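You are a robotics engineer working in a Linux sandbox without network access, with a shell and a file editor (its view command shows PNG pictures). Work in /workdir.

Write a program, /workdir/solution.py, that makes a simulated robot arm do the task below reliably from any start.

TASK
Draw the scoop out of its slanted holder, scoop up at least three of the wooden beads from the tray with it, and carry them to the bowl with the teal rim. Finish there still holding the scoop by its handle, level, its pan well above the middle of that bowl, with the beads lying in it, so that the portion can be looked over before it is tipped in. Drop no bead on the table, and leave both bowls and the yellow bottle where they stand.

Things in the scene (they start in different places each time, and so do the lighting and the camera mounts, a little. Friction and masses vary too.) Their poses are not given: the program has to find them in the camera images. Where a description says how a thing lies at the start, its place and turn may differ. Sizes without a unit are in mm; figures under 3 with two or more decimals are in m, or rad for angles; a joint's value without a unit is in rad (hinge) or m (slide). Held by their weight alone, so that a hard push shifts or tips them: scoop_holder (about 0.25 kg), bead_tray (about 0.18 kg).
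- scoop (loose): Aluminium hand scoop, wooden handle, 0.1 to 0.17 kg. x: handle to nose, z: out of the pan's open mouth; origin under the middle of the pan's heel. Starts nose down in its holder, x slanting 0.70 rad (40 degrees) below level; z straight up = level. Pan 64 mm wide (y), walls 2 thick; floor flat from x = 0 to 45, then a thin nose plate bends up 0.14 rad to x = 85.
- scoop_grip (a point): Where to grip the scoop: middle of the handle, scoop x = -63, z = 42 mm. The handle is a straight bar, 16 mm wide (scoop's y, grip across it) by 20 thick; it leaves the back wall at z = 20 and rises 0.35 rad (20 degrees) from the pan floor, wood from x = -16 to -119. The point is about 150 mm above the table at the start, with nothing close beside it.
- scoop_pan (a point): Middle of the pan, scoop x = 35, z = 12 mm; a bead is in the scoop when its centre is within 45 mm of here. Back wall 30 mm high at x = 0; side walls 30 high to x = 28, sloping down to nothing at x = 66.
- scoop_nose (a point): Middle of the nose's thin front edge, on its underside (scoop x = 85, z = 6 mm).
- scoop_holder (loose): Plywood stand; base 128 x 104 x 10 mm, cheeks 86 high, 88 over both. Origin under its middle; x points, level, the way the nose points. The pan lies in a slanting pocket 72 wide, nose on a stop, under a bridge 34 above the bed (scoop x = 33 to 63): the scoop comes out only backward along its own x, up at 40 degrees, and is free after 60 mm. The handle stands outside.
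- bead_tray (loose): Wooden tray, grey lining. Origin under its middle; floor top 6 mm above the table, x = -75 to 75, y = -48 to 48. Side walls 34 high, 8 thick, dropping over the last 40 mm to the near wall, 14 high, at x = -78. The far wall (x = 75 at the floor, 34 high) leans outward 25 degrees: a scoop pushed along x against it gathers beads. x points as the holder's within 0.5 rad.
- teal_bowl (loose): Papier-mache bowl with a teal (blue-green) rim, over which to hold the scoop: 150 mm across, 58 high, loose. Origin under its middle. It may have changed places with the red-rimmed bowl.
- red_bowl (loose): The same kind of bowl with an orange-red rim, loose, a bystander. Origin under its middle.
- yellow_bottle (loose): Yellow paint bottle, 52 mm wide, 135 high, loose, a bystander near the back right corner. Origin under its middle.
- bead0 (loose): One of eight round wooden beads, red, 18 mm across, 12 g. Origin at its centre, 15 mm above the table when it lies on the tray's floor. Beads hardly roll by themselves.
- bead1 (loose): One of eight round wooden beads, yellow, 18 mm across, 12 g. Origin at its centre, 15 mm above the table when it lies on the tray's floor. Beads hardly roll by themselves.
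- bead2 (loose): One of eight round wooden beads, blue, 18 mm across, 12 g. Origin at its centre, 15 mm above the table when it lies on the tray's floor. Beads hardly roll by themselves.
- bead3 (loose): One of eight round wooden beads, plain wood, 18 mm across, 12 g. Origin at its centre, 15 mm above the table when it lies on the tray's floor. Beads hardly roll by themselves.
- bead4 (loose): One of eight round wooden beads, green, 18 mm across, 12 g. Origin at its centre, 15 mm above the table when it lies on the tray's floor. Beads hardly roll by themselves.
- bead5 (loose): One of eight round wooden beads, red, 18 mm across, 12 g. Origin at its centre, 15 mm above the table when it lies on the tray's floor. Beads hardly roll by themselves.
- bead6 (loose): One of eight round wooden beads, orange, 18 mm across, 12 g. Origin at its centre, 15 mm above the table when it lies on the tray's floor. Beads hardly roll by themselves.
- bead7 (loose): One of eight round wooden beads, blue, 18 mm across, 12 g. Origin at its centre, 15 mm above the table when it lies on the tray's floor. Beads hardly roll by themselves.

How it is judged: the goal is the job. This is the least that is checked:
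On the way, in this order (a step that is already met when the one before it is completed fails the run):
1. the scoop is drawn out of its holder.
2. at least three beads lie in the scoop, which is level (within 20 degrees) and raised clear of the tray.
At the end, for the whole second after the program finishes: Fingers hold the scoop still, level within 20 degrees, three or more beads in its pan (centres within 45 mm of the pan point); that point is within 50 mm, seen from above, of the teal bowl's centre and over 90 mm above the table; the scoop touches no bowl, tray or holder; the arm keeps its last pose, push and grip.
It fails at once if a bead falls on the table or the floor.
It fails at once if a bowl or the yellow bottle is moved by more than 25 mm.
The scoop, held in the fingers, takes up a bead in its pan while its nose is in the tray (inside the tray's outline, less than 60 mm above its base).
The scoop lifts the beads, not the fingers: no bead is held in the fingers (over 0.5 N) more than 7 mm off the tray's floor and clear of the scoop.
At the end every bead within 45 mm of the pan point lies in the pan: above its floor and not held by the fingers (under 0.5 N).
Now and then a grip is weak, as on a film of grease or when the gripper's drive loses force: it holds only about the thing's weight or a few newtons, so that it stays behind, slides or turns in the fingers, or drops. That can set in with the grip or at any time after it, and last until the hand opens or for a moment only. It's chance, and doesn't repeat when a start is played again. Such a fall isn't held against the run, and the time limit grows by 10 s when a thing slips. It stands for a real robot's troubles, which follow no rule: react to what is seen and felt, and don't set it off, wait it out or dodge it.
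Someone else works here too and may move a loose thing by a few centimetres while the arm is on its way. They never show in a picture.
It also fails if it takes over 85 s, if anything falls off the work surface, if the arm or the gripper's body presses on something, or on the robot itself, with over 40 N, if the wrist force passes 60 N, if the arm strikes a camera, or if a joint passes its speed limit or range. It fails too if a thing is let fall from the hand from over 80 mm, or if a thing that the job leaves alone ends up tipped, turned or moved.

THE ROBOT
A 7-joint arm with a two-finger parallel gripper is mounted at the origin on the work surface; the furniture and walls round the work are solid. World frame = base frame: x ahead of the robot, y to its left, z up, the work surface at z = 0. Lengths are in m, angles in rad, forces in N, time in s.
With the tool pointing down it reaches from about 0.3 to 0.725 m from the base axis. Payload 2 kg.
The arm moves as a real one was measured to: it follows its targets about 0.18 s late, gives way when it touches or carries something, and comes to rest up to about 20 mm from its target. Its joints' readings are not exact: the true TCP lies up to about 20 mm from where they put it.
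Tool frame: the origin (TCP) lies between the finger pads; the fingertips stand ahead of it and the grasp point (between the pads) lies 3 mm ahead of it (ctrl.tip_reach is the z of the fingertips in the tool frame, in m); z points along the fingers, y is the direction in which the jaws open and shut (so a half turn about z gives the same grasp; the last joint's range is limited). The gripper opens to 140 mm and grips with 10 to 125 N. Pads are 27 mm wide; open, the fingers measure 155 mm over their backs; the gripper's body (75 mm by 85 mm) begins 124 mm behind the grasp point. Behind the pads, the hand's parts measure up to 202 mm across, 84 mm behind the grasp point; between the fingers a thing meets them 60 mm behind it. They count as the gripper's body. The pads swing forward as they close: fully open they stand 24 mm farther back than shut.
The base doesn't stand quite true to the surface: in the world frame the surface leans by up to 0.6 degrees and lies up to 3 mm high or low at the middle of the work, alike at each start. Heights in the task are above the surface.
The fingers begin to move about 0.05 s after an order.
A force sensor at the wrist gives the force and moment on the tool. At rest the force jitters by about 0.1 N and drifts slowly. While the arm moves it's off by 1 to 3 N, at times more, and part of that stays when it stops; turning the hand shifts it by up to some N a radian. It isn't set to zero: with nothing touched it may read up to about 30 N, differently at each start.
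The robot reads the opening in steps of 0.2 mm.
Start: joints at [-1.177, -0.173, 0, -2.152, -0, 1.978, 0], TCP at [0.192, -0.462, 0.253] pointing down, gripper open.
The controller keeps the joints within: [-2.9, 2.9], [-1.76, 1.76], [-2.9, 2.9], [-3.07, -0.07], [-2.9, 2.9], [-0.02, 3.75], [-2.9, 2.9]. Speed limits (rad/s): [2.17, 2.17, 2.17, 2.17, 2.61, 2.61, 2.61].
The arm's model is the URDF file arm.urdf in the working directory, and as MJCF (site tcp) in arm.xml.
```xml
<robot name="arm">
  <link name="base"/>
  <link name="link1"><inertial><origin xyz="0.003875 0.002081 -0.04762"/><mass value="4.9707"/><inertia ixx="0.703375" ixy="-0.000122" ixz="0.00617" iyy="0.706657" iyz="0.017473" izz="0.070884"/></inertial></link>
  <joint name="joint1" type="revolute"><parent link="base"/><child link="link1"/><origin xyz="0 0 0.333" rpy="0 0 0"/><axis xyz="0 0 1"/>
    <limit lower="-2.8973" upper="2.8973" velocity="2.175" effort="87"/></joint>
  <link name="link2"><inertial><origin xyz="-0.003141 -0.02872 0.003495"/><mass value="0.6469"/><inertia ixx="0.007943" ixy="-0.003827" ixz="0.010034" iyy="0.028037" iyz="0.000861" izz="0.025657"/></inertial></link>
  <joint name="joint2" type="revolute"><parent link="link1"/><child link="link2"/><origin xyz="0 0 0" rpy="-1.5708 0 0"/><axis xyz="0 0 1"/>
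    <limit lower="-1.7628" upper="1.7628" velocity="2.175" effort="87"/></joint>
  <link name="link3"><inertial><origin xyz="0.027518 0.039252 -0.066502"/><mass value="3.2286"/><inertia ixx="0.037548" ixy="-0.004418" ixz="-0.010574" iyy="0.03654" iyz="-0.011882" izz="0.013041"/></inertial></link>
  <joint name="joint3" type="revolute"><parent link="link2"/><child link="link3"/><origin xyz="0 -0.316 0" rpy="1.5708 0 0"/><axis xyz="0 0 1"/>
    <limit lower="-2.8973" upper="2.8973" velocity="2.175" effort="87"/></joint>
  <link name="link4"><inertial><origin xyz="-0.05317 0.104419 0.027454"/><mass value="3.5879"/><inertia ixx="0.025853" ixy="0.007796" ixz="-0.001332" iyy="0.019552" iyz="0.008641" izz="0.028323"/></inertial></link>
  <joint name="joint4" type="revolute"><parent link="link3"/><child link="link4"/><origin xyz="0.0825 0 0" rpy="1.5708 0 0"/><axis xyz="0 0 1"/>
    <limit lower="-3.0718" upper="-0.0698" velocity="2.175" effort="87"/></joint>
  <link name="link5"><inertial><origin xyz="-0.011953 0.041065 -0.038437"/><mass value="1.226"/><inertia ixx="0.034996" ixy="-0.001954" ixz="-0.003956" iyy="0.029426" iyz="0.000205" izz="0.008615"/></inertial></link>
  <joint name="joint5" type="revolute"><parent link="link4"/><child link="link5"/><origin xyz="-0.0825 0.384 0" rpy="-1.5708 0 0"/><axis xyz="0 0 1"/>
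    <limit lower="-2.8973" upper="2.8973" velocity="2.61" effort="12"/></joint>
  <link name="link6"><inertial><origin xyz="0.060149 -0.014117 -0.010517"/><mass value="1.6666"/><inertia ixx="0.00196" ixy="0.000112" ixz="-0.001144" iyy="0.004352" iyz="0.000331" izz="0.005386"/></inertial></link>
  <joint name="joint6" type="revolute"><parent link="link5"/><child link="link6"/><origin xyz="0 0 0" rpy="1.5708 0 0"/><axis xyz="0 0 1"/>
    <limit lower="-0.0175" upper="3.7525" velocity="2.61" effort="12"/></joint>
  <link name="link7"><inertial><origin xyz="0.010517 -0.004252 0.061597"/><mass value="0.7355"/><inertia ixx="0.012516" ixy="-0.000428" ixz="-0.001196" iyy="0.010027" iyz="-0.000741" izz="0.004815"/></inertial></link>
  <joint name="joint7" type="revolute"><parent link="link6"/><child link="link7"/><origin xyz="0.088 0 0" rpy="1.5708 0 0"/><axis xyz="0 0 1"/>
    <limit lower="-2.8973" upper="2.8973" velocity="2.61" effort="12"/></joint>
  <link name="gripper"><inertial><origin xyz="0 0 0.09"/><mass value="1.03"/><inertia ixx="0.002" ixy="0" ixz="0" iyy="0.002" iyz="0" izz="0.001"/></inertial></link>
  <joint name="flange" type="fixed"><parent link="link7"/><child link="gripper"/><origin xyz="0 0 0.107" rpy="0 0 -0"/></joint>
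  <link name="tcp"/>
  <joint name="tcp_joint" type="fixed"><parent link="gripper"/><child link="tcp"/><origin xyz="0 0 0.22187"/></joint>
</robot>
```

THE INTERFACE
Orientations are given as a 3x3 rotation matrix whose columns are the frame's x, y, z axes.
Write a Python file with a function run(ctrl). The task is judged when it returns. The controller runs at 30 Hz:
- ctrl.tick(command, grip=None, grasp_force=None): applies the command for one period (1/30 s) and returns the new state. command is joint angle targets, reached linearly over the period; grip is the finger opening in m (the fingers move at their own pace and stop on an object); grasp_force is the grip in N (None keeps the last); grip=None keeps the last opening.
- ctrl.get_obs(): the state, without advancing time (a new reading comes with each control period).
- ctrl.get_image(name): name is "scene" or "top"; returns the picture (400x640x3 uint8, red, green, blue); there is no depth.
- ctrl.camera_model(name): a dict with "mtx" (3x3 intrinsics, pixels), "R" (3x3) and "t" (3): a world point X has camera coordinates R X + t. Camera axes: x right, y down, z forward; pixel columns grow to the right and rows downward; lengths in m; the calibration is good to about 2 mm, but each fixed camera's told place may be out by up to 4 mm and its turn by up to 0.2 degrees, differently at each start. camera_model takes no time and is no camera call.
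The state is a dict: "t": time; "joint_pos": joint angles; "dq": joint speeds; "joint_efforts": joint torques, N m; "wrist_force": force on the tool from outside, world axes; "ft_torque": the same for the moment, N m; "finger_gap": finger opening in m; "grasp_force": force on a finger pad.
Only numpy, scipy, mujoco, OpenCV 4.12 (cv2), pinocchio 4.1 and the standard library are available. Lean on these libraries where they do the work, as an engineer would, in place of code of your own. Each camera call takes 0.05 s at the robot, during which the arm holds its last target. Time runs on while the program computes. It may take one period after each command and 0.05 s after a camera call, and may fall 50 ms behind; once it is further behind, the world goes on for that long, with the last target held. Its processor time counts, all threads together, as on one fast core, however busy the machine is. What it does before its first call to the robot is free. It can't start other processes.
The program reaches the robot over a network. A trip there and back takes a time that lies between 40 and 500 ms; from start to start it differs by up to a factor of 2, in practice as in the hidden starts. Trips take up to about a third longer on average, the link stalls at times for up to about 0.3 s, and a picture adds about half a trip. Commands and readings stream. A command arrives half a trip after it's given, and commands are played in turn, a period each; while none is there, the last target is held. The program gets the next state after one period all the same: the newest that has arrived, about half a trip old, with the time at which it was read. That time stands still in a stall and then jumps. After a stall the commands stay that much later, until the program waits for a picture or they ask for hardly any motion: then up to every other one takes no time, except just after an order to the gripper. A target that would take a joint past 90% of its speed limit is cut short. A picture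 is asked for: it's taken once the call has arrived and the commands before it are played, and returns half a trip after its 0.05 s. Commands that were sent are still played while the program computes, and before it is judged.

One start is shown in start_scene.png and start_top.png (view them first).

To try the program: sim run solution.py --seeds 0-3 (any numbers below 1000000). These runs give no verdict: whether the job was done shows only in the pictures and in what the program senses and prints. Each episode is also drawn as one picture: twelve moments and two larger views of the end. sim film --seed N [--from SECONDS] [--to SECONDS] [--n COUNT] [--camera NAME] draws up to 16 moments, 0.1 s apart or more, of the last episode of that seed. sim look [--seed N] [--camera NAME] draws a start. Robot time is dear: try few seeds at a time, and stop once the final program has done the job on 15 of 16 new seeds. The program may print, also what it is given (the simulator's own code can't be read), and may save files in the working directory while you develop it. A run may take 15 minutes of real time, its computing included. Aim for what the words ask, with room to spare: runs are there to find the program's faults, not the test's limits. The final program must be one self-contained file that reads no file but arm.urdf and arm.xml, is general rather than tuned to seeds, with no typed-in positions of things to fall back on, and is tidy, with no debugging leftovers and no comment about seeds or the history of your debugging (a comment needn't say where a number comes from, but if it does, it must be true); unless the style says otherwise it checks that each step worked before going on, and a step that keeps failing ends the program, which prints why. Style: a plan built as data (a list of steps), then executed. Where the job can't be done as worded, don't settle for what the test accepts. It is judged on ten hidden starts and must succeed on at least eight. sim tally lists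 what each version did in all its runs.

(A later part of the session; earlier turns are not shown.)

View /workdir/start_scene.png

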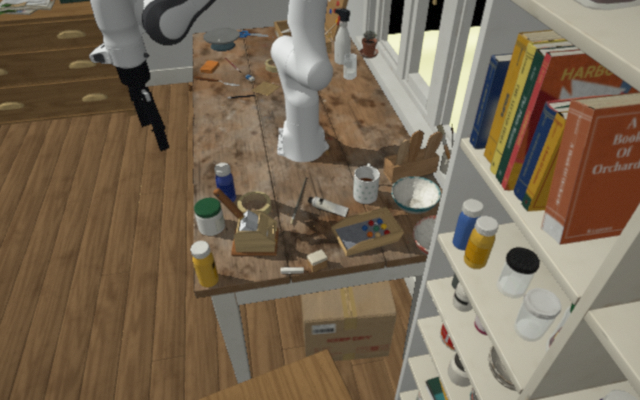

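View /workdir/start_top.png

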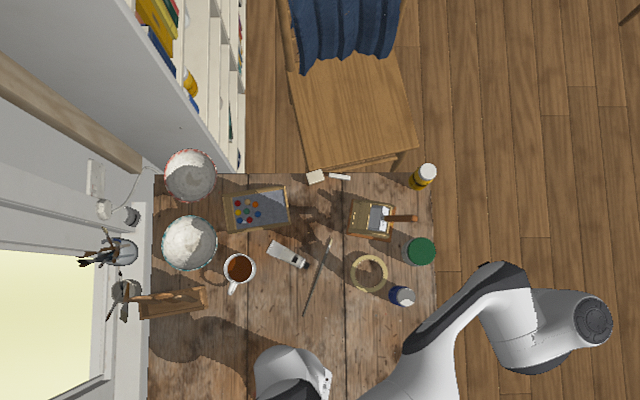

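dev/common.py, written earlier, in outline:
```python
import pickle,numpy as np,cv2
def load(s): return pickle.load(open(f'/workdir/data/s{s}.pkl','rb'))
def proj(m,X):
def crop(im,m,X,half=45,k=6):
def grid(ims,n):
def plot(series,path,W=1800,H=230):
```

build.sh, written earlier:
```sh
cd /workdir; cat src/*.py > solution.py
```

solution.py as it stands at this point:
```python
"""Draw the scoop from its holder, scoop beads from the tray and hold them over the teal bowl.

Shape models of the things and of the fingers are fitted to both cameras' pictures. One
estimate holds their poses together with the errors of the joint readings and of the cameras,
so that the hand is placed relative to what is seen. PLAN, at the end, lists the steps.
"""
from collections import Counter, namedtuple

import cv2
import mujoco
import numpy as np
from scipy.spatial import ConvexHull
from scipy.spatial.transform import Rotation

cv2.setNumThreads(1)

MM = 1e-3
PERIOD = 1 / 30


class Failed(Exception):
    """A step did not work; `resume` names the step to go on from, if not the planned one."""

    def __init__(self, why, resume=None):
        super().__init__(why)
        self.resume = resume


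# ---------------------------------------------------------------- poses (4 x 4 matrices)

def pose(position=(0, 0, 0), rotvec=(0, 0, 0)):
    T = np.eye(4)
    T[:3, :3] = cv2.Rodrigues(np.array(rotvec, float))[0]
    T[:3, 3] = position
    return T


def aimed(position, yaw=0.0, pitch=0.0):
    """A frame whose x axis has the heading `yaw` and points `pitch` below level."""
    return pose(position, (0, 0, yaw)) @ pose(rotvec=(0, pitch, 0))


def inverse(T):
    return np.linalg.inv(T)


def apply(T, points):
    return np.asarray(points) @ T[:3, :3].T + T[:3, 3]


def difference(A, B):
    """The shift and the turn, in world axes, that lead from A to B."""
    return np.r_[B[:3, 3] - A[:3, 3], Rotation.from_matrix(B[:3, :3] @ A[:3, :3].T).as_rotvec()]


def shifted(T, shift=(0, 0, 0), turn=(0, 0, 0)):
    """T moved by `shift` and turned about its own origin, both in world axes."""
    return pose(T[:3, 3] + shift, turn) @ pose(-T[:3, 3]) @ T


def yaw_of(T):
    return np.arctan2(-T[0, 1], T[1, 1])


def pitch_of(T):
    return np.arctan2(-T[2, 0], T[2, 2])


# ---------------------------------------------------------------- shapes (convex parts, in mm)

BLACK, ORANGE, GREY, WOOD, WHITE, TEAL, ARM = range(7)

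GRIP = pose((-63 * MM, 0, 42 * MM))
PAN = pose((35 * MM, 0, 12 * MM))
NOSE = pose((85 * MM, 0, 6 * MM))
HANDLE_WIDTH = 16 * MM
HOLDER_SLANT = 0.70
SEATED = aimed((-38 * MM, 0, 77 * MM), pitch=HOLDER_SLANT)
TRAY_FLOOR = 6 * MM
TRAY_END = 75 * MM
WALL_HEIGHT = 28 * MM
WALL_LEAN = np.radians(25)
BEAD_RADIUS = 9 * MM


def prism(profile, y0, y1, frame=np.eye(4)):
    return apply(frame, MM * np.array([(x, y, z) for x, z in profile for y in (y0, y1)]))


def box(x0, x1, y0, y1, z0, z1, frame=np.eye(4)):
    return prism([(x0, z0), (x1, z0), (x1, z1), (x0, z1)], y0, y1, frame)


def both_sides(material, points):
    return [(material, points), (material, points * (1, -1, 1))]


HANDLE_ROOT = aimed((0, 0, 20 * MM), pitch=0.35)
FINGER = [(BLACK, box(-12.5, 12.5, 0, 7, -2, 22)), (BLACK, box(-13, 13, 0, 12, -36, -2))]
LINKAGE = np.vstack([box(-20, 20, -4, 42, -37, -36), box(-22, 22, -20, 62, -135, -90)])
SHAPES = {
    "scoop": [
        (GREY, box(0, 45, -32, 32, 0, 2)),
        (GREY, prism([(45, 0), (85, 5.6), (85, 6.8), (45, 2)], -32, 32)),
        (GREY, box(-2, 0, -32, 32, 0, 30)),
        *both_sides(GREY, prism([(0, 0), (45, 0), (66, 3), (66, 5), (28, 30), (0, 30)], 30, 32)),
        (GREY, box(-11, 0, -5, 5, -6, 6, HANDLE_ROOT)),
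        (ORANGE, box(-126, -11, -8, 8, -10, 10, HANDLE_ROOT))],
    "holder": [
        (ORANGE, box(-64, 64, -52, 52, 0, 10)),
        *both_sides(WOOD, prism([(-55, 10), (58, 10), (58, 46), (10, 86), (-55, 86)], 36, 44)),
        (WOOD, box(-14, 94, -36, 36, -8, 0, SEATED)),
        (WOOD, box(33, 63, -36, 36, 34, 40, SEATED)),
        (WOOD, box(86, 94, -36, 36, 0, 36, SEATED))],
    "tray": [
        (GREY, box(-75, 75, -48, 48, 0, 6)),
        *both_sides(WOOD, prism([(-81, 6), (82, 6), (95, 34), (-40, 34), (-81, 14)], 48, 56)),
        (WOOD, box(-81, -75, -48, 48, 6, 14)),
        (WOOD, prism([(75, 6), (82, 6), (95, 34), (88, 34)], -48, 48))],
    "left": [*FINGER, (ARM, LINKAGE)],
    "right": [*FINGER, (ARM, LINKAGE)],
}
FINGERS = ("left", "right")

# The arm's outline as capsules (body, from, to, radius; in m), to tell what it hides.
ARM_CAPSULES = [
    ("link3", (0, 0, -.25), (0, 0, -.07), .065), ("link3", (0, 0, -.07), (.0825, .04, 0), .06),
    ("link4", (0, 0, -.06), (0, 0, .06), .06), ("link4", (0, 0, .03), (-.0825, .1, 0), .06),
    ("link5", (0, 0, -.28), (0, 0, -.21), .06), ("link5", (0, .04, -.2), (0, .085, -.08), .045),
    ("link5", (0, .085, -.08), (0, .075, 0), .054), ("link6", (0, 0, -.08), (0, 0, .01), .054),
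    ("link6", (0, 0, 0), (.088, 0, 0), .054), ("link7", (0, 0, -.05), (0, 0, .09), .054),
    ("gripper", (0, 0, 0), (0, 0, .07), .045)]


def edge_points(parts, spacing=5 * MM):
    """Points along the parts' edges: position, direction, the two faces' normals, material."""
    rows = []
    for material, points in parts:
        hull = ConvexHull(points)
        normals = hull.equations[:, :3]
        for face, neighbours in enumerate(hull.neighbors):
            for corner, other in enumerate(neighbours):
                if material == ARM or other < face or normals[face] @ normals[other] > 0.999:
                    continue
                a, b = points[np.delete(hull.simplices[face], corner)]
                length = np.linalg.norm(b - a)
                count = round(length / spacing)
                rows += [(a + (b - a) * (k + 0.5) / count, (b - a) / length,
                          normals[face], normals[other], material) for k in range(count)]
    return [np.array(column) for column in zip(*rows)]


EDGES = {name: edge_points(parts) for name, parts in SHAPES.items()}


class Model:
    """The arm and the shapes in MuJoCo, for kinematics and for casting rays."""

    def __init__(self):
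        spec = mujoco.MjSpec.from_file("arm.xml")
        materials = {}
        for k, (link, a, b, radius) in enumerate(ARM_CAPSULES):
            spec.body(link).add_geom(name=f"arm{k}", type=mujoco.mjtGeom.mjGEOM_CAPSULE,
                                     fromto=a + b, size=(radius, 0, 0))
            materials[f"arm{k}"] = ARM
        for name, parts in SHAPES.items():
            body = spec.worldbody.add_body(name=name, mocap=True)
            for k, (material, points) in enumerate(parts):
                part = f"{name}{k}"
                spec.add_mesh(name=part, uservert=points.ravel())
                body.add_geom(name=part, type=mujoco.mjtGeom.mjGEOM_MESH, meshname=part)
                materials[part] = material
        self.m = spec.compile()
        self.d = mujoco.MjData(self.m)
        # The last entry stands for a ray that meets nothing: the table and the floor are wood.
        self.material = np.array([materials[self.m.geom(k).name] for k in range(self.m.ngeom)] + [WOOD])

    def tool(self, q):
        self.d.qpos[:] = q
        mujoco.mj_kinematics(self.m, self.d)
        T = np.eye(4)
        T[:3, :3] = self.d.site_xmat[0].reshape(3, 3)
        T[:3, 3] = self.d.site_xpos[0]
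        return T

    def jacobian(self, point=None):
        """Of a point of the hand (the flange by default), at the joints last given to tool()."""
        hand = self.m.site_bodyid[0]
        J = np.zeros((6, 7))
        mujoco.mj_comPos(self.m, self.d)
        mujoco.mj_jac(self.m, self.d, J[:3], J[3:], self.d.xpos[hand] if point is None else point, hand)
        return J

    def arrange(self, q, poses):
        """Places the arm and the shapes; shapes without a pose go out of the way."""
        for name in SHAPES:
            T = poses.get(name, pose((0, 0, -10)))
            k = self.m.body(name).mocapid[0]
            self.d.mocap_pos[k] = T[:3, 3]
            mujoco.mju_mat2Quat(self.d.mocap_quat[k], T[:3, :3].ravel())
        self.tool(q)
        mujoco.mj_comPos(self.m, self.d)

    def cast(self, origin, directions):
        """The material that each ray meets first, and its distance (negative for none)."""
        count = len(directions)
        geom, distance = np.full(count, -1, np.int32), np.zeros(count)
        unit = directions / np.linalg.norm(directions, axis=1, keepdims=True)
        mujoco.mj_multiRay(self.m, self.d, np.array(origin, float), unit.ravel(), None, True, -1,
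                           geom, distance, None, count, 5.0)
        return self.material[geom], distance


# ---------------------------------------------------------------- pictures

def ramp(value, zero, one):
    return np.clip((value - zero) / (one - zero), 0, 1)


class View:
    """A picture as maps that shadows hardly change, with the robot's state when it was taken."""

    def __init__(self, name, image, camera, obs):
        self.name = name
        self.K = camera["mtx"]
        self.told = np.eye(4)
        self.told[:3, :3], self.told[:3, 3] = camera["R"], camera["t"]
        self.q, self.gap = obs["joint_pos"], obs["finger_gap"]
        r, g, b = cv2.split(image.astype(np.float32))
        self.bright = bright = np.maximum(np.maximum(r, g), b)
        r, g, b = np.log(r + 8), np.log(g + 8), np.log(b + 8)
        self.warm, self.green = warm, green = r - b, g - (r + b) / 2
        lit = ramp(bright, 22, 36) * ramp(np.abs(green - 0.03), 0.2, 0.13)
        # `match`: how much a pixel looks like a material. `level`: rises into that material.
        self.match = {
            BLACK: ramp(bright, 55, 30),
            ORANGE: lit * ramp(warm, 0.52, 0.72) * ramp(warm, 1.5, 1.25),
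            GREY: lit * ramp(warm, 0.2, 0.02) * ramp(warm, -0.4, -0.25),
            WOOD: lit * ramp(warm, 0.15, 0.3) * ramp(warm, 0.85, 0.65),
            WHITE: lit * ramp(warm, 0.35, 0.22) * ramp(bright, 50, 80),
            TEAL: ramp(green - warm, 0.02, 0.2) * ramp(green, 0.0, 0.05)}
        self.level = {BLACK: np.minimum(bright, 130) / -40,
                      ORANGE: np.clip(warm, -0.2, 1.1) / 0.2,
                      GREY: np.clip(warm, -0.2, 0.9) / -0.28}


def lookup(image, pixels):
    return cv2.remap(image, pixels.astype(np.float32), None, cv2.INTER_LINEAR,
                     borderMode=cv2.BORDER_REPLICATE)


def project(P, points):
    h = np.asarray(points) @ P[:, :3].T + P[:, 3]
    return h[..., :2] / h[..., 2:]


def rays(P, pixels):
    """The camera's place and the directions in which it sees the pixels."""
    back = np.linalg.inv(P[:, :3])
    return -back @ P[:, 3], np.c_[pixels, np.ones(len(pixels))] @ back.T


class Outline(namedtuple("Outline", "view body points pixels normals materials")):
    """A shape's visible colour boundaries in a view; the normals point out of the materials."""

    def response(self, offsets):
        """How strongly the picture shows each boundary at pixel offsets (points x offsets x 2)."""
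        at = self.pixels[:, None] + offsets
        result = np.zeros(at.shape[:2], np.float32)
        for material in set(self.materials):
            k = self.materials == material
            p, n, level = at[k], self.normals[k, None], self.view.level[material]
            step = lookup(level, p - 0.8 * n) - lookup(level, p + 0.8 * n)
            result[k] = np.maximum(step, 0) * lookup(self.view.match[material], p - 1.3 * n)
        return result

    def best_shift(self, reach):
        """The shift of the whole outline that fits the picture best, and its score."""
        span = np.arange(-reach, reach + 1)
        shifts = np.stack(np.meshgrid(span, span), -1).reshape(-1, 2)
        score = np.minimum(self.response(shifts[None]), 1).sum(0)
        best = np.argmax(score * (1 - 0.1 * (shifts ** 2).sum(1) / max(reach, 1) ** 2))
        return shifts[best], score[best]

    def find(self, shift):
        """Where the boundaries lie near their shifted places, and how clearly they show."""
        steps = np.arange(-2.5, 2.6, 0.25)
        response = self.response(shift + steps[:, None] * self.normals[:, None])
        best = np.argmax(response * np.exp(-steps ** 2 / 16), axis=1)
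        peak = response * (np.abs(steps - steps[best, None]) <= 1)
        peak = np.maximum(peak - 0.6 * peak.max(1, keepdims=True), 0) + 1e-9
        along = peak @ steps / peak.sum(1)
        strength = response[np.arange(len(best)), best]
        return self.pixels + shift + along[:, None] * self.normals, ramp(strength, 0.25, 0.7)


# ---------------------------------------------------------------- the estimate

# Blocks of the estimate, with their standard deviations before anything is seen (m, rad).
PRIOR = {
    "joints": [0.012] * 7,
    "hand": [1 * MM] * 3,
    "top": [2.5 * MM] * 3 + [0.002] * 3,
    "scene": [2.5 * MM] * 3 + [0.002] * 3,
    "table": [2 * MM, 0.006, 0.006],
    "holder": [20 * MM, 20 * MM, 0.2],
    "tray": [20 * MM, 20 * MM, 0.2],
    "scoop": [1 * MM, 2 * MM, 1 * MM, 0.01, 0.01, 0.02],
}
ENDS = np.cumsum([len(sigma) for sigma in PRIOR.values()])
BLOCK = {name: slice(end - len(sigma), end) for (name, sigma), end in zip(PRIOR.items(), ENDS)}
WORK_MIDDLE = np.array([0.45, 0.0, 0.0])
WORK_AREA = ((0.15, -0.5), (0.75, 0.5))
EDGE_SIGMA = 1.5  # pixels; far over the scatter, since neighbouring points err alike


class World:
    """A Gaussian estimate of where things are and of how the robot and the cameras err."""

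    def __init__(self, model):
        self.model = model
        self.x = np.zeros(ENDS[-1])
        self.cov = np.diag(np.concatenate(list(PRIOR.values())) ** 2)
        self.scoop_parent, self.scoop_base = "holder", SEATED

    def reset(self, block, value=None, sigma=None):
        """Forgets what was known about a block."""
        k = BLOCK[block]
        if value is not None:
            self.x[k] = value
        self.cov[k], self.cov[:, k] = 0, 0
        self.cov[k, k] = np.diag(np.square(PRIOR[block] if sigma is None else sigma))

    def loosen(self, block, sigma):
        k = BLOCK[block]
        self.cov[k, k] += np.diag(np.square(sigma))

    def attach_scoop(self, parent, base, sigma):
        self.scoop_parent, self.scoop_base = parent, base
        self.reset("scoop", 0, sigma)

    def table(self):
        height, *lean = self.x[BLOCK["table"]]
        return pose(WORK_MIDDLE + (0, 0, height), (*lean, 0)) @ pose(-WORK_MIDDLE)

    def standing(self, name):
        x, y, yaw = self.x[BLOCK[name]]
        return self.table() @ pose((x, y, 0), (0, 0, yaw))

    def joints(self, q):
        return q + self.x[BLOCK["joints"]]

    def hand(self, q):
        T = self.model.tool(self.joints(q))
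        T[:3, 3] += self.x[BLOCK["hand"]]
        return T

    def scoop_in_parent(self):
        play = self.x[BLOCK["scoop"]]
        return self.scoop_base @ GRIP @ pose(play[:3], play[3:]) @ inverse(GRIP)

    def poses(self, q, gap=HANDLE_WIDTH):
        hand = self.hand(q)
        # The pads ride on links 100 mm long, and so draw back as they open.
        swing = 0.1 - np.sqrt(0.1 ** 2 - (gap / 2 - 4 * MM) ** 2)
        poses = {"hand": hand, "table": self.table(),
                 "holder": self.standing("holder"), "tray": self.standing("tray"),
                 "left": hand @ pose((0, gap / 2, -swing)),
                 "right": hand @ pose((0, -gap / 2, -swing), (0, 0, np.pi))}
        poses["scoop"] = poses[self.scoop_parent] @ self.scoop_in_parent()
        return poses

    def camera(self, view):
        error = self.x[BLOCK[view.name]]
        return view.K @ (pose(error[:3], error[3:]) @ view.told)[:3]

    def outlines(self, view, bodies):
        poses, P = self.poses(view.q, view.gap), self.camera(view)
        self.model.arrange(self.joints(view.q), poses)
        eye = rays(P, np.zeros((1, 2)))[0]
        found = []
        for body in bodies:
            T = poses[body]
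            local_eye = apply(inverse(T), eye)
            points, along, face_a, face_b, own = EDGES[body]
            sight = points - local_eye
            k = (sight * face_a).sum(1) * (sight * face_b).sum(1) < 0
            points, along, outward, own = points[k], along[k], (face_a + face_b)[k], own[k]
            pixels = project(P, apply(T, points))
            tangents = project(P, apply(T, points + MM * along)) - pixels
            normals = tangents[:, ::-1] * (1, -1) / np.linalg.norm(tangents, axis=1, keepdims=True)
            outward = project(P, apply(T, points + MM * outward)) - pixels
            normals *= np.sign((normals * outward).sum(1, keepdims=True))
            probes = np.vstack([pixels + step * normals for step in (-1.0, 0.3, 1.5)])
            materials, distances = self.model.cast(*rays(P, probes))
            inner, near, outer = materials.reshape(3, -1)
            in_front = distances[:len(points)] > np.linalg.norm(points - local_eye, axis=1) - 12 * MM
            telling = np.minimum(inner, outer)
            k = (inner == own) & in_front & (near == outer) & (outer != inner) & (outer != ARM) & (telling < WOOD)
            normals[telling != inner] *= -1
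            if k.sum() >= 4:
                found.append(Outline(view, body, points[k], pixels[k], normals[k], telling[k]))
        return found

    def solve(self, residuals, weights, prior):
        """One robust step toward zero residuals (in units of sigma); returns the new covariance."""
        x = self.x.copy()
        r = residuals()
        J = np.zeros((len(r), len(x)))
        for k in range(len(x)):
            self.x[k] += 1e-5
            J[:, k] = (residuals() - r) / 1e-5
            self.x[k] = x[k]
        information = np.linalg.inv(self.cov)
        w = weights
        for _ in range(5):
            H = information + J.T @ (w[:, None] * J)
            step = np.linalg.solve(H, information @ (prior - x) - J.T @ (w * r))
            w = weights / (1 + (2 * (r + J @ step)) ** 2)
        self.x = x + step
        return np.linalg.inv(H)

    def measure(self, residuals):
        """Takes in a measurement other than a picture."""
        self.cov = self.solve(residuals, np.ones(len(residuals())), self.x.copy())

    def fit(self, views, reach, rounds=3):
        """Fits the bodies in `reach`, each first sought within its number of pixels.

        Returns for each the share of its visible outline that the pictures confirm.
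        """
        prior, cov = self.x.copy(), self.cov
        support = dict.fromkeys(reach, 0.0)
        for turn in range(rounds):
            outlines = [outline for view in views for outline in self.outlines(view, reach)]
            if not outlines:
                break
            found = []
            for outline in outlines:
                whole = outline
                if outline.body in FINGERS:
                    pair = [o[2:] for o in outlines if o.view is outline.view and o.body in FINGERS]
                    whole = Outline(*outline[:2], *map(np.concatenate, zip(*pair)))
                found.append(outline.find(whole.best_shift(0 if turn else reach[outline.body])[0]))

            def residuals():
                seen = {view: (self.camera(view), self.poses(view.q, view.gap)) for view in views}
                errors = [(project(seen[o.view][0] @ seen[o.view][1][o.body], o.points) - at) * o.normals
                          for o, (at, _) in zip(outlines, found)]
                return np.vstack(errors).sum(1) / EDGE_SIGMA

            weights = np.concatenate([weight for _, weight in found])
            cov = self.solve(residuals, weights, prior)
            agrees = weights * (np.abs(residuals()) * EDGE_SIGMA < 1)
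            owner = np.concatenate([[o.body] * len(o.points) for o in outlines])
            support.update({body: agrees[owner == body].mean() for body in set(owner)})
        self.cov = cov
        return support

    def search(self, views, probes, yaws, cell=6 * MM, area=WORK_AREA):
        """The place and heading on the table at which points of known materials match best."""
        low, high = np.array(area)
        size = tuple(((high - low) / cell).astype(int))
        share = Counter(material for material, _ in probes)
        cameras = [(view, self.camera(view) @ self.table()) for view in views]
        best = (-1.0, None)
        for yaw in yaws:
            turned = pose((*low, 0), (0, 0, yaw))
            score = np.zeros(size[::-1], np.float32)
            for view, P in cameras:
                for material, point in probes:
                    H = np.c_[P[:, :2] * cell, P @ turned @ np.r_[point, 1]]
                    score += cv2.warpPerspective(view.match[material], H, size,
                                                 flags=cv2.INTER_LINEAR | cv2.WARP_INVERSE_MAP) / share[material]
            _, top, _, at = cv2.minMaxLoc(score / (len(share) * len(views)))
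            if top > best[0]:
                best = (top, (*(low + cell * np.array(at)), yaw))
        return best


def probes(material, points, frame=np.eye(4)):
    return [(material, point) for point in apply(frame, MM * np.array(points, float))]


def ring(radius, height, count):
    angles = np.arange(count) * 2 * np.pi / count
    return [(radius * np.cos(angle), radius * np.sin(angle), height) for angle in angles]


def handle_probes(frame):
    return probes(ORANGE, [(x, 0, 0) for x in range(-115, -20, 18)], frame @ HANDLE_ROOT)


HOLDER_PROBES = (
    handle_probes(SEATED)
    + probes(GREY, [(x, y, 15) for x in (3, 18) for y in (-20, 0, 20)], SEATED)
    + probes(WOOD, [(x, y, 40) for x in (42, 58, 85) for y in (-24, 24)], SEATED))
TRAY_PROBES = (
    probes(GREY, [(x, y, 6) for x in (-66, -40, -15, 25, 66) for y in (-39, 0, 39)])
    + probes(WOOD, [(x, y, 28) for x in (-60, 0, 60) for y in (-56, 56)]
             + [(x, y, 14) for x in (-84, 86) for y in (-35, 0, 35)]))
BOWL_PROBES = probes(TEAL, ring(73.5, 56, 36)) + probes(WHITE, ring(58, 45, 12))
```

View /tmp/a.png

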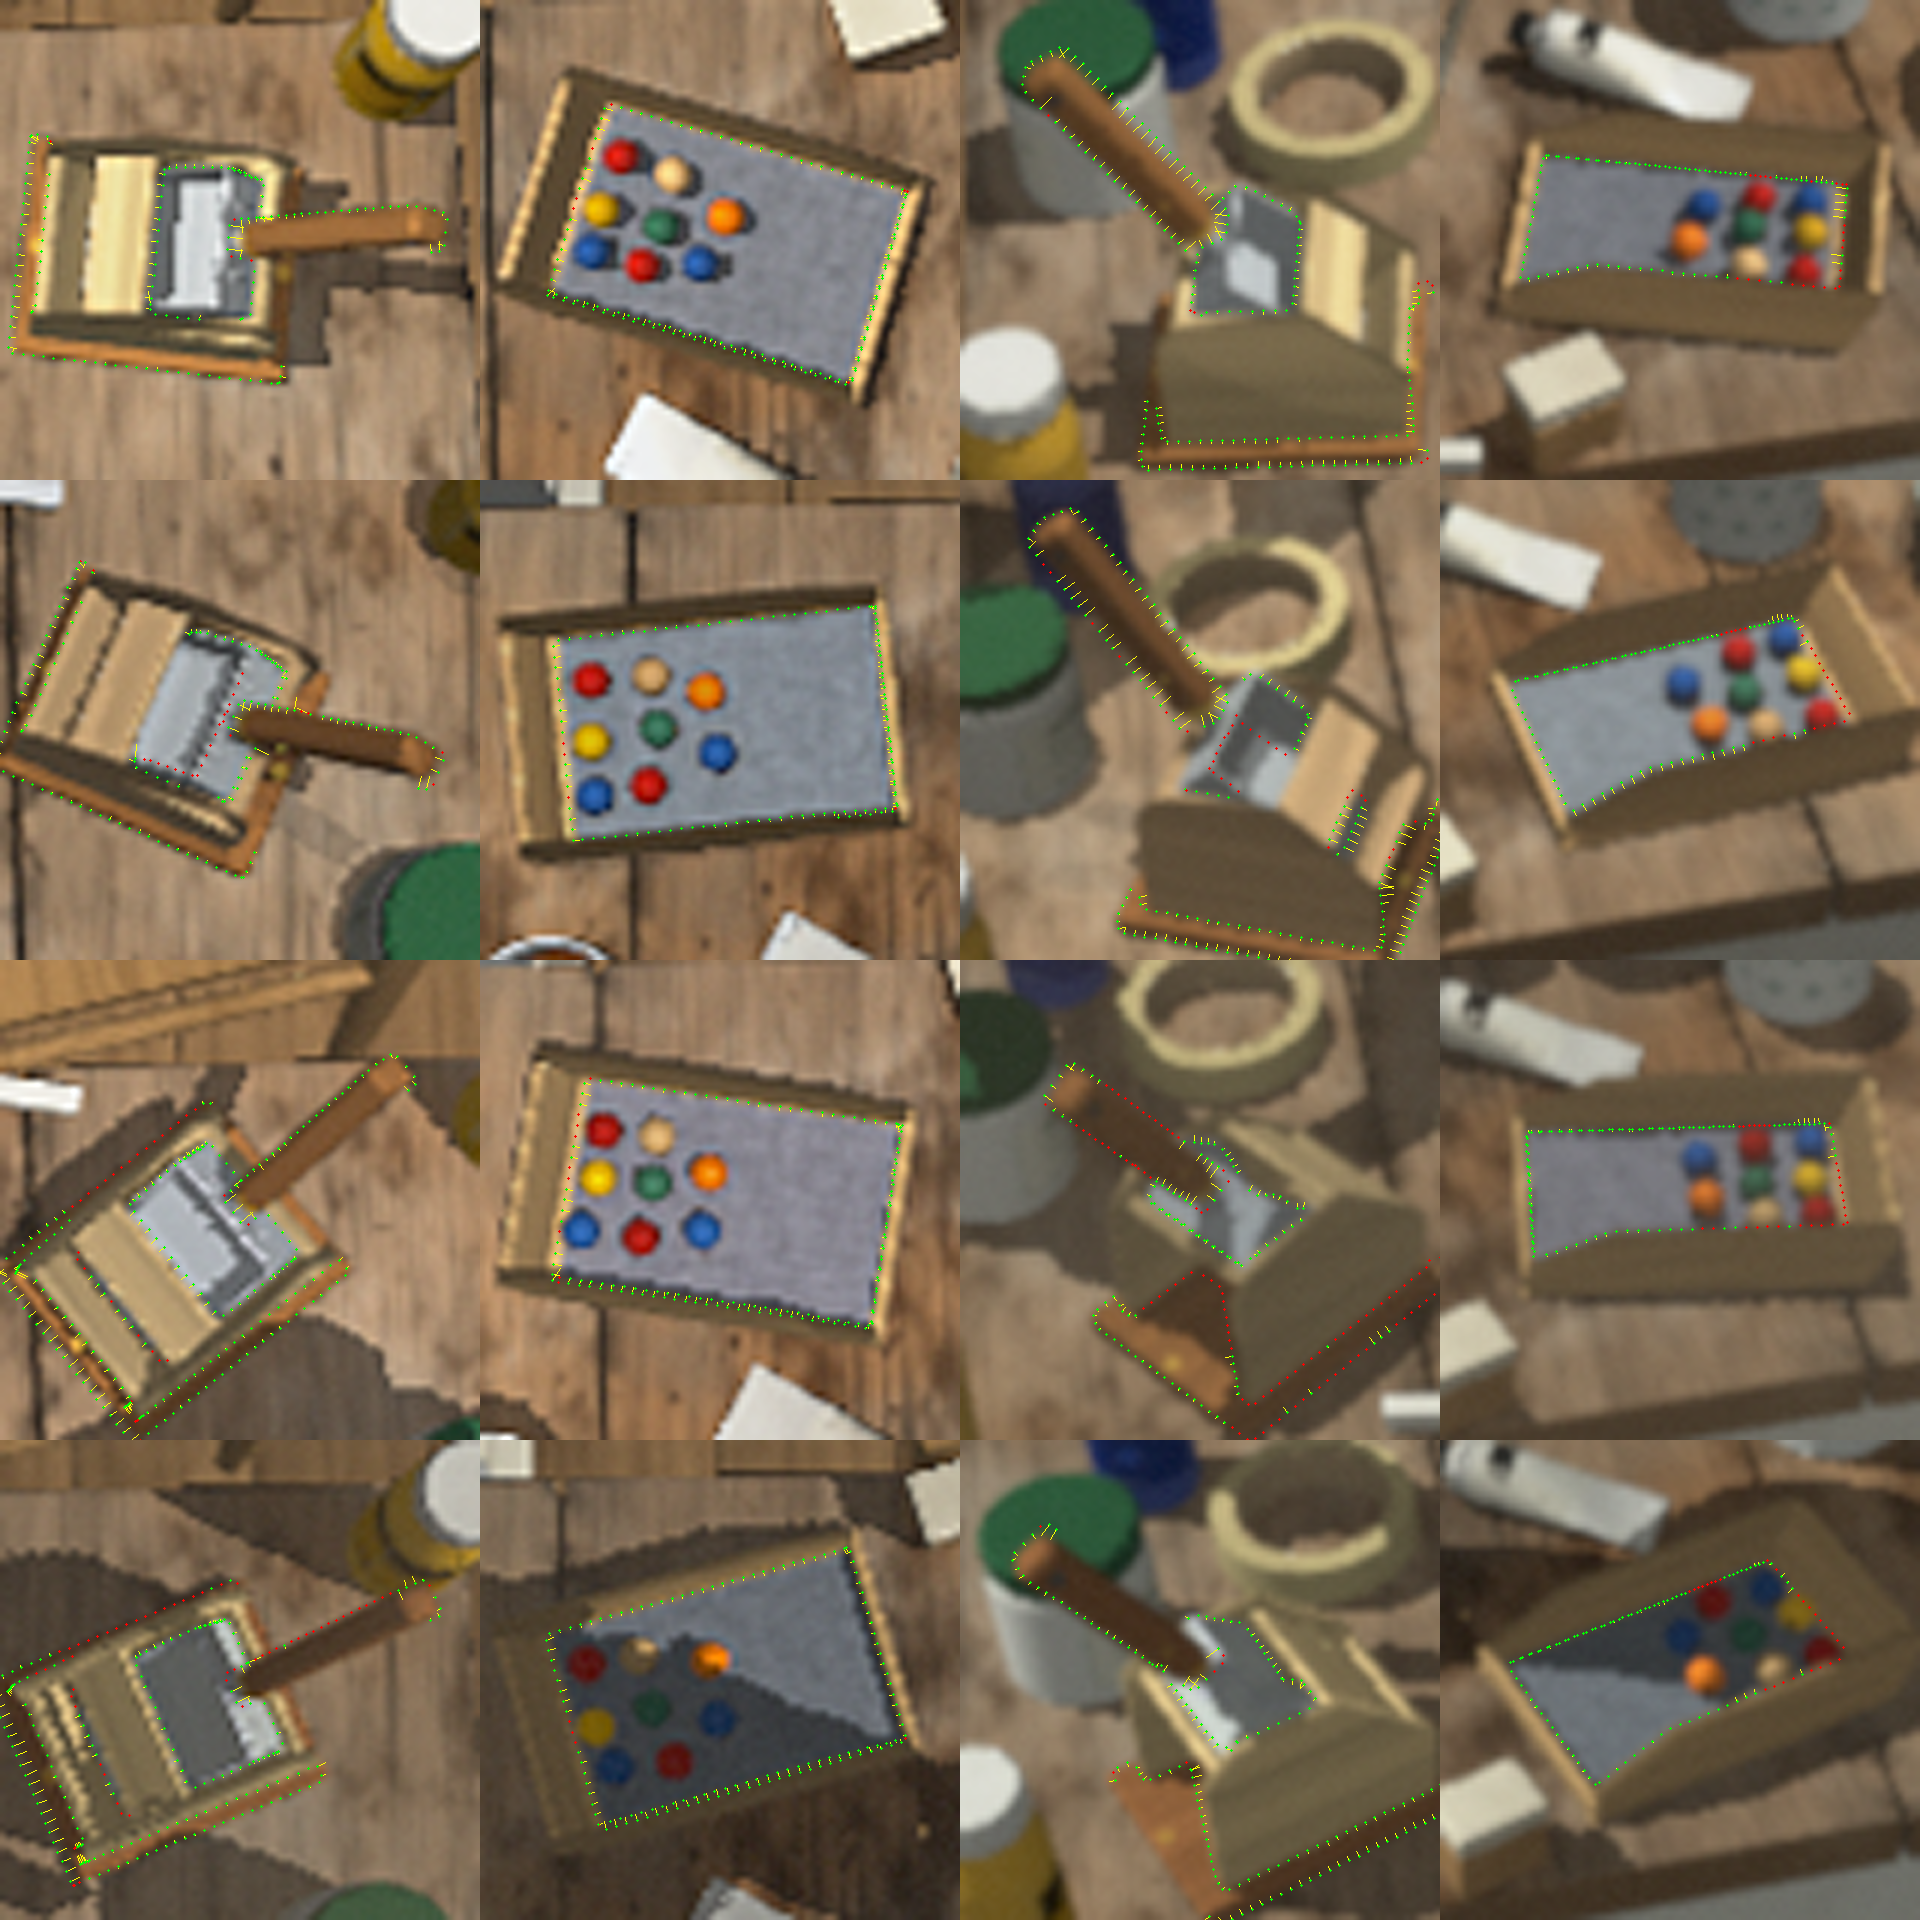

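```bash
cd /workdir; export OPENBLAS_NUM_THREADS=1; python - <<'E'
import sys; sys.path[:0]=['dev','.']
from common import *
for s in range(0,24):
    d=load(s); print(s,[ (np.percentile(d[c].min(2)[::2,::2],[.1,.5]).tolist(), float(np.percentile(d[c].max(2)[::2,::2],.1))) for c in('top','scene')])
E
```

```text
0 [([7.0, 20.0], 35.0), ([4.0, 17.0], 6.0)]
1 [([7.0, 18.0], 32.999), ([0.0, 9.0], 1.0)]
2 [([7.0, 18.0], 31.0), ([0.0, 6.0], 0.0)]
3 [([8.0, 20.0], 34.0), ([0.0, 5.0], 0.0)]
4 [([5.0, 14.0], 29.0), ([0.0, 14.0], 2.9990000000000023)]
5 [([5.999000000000002, 15.0], 29.0), ([0.0, 5.0], 0.0)]
6 [([18.0, 28.0], 35.0), ([6.0, 15.0], 9.0)]
7 [([5.0, 14.0], 23.0), ([13.0, 17.0], 18.0)]
8 [([5.0, 15.0], 30.0), ([18.0, 22.0], 25.0)]
9 [([7.0, 16.0], 33.0), ([0.0, 6.0], 0.0)]
10 [([24.0, 33.0], 49.0), ([2.0, 20.0], 5.0)]
11 [([7.0, 18.0], 33.0), ([0.0, 7.0], 0.0)]
12 [([7.0, 17.0], 32.0), ([0.0, 5.0], 0.0)]
13 [([31.0, 38.0], 46.0), ([0.0, 5.0], 0.0)]
14 [([8.0, 20.0], 34.999), ([9.999000000000002, 17.0], 12.999000000000002)]
15 [([31.0, 36.0], 40.0), ([0.0, 4.0], 0.0)]
16 [([6.0, 16.0], 33.0), ([0.0, 3.0], 0.0)]
17 [([23.0, 29.0], 34.0), ([0.0, 8.0], 1.0)]
18 [([8.0, 19.0], 33.0), ([8.0, 16.0], 11.0)]
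19 [([17.0, 28.0], 38.0), ([0.0, 3.0], 0.0)]
20 [([7.999000000000002, 21.0], 35.999), ([0.0, 12.0], 2.0)]
21 [([24.0, 34.0], 36.0), ([0.0, 8.0], 0.0)]
22 [([6.0, 16.0], 32.0), ([5.0, 12.0], 7.0)]
23 [([7.0, 18.0], 31.0), ([16.0, 20.0], 21.0)]
```

```bash
cd /workdir; export OPENBLAS_NUM_THREADS=1; python - <<'E'
p='src/b_vision.py'; s=open(p).read()
s=s.replace("""        r, g, b = cv2.split(image.astype(np.float32))
""","""        haze = np.float32(np.percentile(image[::2, ::2].min(2), 0.1))
        r, g, b = cv2.split(np.maximum(image - haze, 0))
""").replace("BLACK: ramp(bright, 55, 30)","BLACK: ramp(bright, 50, 28)").replace("ramp(bright, 22, 36)","ramp(bright, 20, 34)").replace("ramp(warm, 0.52, 0.72) * ramp(warm, 1.5, 1.25)","ramp(warm, 0.55, 0.75) * ramp(warm, 1.6, 1.35)").replace("np.clip(warm, -0.2, 1.1)","np.clip(warm, -0.2, 1.2)")
open(p,'w').write(s)
E
sh dev/build.sh
cat > dev/shape.py <<'E'
import sys,time; sys.path[:0]=['dev','.']
from common import *; import solution as S
from solution import *
from multiprocessing import Pool
np.set_printoptions(precision=1,suppress=True,linewidth=200)
P0=dict(sx=-37,sz=75.5,h0=-126,h1=-13,hc=3,hw=8,ht=10,hz=20,bx0=-64,bx1=63,by=52,cx0=-55,cx1=58,ck=10,cz=46,br=40,stop=36,bw=-2,lx1=74,lx0=-75,tk=-40,fw=12.5,ft=7,fz=-2,ft2=12,fw2=13,tip=22)
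def setshape(p):
    g=type('o',(),p); SE=aimed((g.sx*MM,0,g.sz*MM),pitch=.7); S.SEATED=SE; HR=aimed((0,0,g.hz*MM),pitch=.35)
    H=np.vstack([box(g.h0+g.hc,g.h1,-g.hw,g.hw,-g.ht+g.hc,g.ht-g.hc,HR),box(g.h0+g.hc,g.h1,-g.hw+g.hc,g.hw-g.hc,-g.ht,g.ht,HR),box(g.h0,g.h1,-g.hw+g.hc,g.hw-g.hc,-g.ht+g.hc,g.ht-g.hc,HR)])
    sc=S.SHAPES['scoop']; sc[2]=(GREY,box(g.bw,g.bw+2,-32,32,0,30)); sc[5]=(GREY,box(g.h1,0,-5,5,-6,6,HR)); sc[6]=(ORANGE,H)
    S.SHAPES['holder']=[(ORANGE,box(g.bx0,g.bx1,-g.by,g.by,0,10)),*both_sides(WOOD,prism([(g.cx0,10),(g.cx1,10),(g.cx1,g.cz),(g.ck,86),(g.cx0,86)],36,44)),(WOOD,box(-14,94,-36,36,-8,-3,SE)),(WOOD,box(33,63,-36,36,34,g.br,SE)),(WOOD,box(86,94,-36,36,0,g.stop,SE))]
    S.SHAPES['tray']=[(GREY,box(g.lx0,g.lx1,-48,48,0,6)),*both_sides(WOOD,prism([(-81,6),(82,6),(95,34),(g.tk,34),(-81,14)],48,56)),(WOOD,box(-81,g.lx0,-48,48,6,14)),(WOOD,prism([(g.lx1,6),(82,6),(95,34),(88,34)],-48,48))]
    F=[(BLACK,box(-g.fw,g.fw,0,g.ft,g.fz,g.tip)),(BLACK,box(-g.fw2,g.fw2,0,g.ft2,-36,g.fz)),(ARM,LINKAGE)]
    S.SHAPES['left']=S.SHAPES['right']=F
    S.EDGES.update({n:edge_points(v) for n,v in S.SHAPES.items()}); return Model()
obs={'joint_pos':np.array([-1.177,-0.173,0,-2.152,0,1.978,0]),'finger_gap':.14}
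def views(d): return [View(c,d[c],d[c+'_cam'],d.get('obs',obs)) for c in('top','scene')]
VS=[views(load(s)) for s in range(0,24)]
PS=[[views(d) for d in pickle.load(open(f'data/p2_{s}.pkl','rb'))[1]] for s in (2,3)]
def survey(W,V):
    a,h=W.search(V,HOLDER_PROBES,np.arange(.6,2.6,.15)); W.reset('holder',h)
    b,t=W.search(V[:1],TRAY_PROBES,h[2]+np.arange(-.7,.71,.1)); W.reset('tray',t)
    return W.fit(V,{'holder':5,'scoop':5,'tray':5},4)
def fit(a):
    p,s=a; W=World(setshape(p)); W.scoop_base=S.SEATED
    if s<24: survey(W,VS[s]); return [(W.x.copy(),s)]
    survey(W,PS[s-24][0]); out=[]
    for k,V in enumerate(PS[s-24][1:],1):
        W.loosen('hand',[1e-3]*3); W.fit(V,{'left':13,'right':13}); out.append((W.x.copy(),(s-24,k)))
    return out
def score(a):
    p,X,fing=a; W=World(setshape(p)); W.scoop_base=S.SEATED; e=[];w=[]
    for x,s in X:
        if fing!=isinstance(s,tuple): continue
        W.x=x
        for v in (PS[s[0]][s[1]] if fing else VS[s]):
            for o in W.outlines(v,FINGERS if fing else ['holder','scoop','tray']):
                at,ww=o.find(np.zeros(2)); e+=list(np.linalg.norm(at-o.pixels,axis=1)); w+=list(ww)
    e,w=np.array(e),np.array(w); return (w*np.exp(-e**2)).mean()
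if __name__=='__main__':
  p=dict(P0)
  with Pool(4) as pool:
    for it in range(3):
        X=sum(pool.map(fit,[(p,s) for s in range(26)]),[])
        for k in p:
            if k in('by','hw','ht','tip'): continue
            c=[p[k]+d*(2 if k in('ck','cz','stop','tk','fz') else 1) for d in (-1.5,-.5,0,.5,1.5)]
            r=pool.map(score,[({**p,k:v},X,k[0]=='f') for v in c]); p[k]=c[int(np.argmax(np.array(r)+[0,0,2e-4,0,0]))]
        print(it,score((p,X,False)),score((p,X,True)),p,flush=True)
        A=np.array([x for x,s in X[:24]])*1e3
        for n in ('scoop','table','top','scene'): print(n,A[:,BLOCK[n]].mean(0),A[:,BLOCK[n]].std(0))
E
time python dev/shape.py
```

```text
0 0.7662164193825532 0.7814016415652946 {'sx': -36.5, 'sz': 75.0, 'h0': -126, 'h1': -14.5, 'hc': 4.5, 'hw': 8, 'ht': 10, 'hz': 18.5, 'bx0': -64.5, 'bx1': 61.5, 'by': 52, 'cx0': -53.5, 'cx1': 57.5, 'ck': 11.0, 'cz': 46, 'br': 41.5, 'stop': 36, 'bw': -2, 'lx1': 72.5, 'lx0': -74.5, 'tk': -37.0, 'fw': 12.5, 'ft': 6.5, 'fz': -5.0, 'ft2': 10.5, 'fw2': 11.5, 'tip': 22}
scoop [ 0.4  0.3  0.1  0.6 -6.4 -4.5] [0.3 0.2 0.2 0.6 1.9 2.4]
table [-1.4 -3.8  0.8] [0.5 1.5 1.6]
top [ 0.1  0.1  1.5  0.2  0.4 -0.2] [0.8 0.7 0.5 0.6 0.7 0.2]
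scene [ 0.   0.5  0.6 -0.1  0.   0.2] [0.8 0.9 0.4 0.8 0.7 0.2]
1 0.7835263037326119 0.8273693958100082 {'sx': -36.5, 'sz': 75.0, 'h0': -126, 'h1': -16.0, 'hc': 5.0, 'hw': 8, 'ht': 10, 'hz': 18.5, 'bx0': -64.5, 'bx1': 61.0, 'by': 52, 'cx0': -52.0, 'cx1': 57.5, 'ck': 11.0, 'cz': 46, 'br': 41.5, 'stop': 36, 'bw': -1.5, 'lx1': 72.0, 'lx0': -74.5, 'tk': -34.0, 'fw': 12.0, 'ft': 6.5, 'fz': -8.0, 'ft2': 9.0, 'fw2': 11.5, 'tip': 22}
scoop [ 0.1  0.3  0.3  0.6 -4.7 -4.8] [0.2 0.3 0.2 0.6 1.9 2.5]
table [-0.8 -4.4  0.9] [0.5 1.6 1.5]
top [ 0.   0.1  0.7 -0.   0.2 -0.4] [0.8 0.7 0.6 0.6 0.7 0.2]
scene [ 0.   0.4  0.3 -0.2  0.1  0.5] [0.8 0.9 0.4 0.8 0.7 0.2]
2 0.7904678105918891 0.8440202128505437 {'sx': -36.5, 'sz': 75.0, 'h0': -126.5, 'h1': -16.0, 'hc': 5.5, 'hw': 8, 'ht': 10, 'hz': 18.5, 'bx0': -64.5, 'bx1': 60.5, 'by': 52, 'cx0': -52.0, 'cx1': 58.0, 'ck': 11.0, 'cz': 46, 'br': 43.0, 'stop': 35.0, 'bw': -1.0, 'lx1': 71.5, 'lx0': -74.5, 'tk': -31.0, 'fw': 12.0, 'ft': 7.0, 'fz': -8.0, 'ft2': 9.0, 'fw2': 11.5, 'tip': 22}
scoop [ 0.   0.3  0.3  0.7 -4.  -4.3] [0.2 0.3 0.2 0.7 1.8 2.7]
table [-0.5 -4.3  1. ] [0.5 1.7 1.5]
top [-0.   0.2  0.4 -0.2  0.1 -0.4] [0.8 0.7 0.6 0.6 0.7 0.2]
scene [-0.   0.4  0.1 -0.3  0.   0.5] [0.8 0.9 0.4 0.8 0.7 0.3]

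real	1m37.529s
user	3m26.196s
sys	0m13.154s
```

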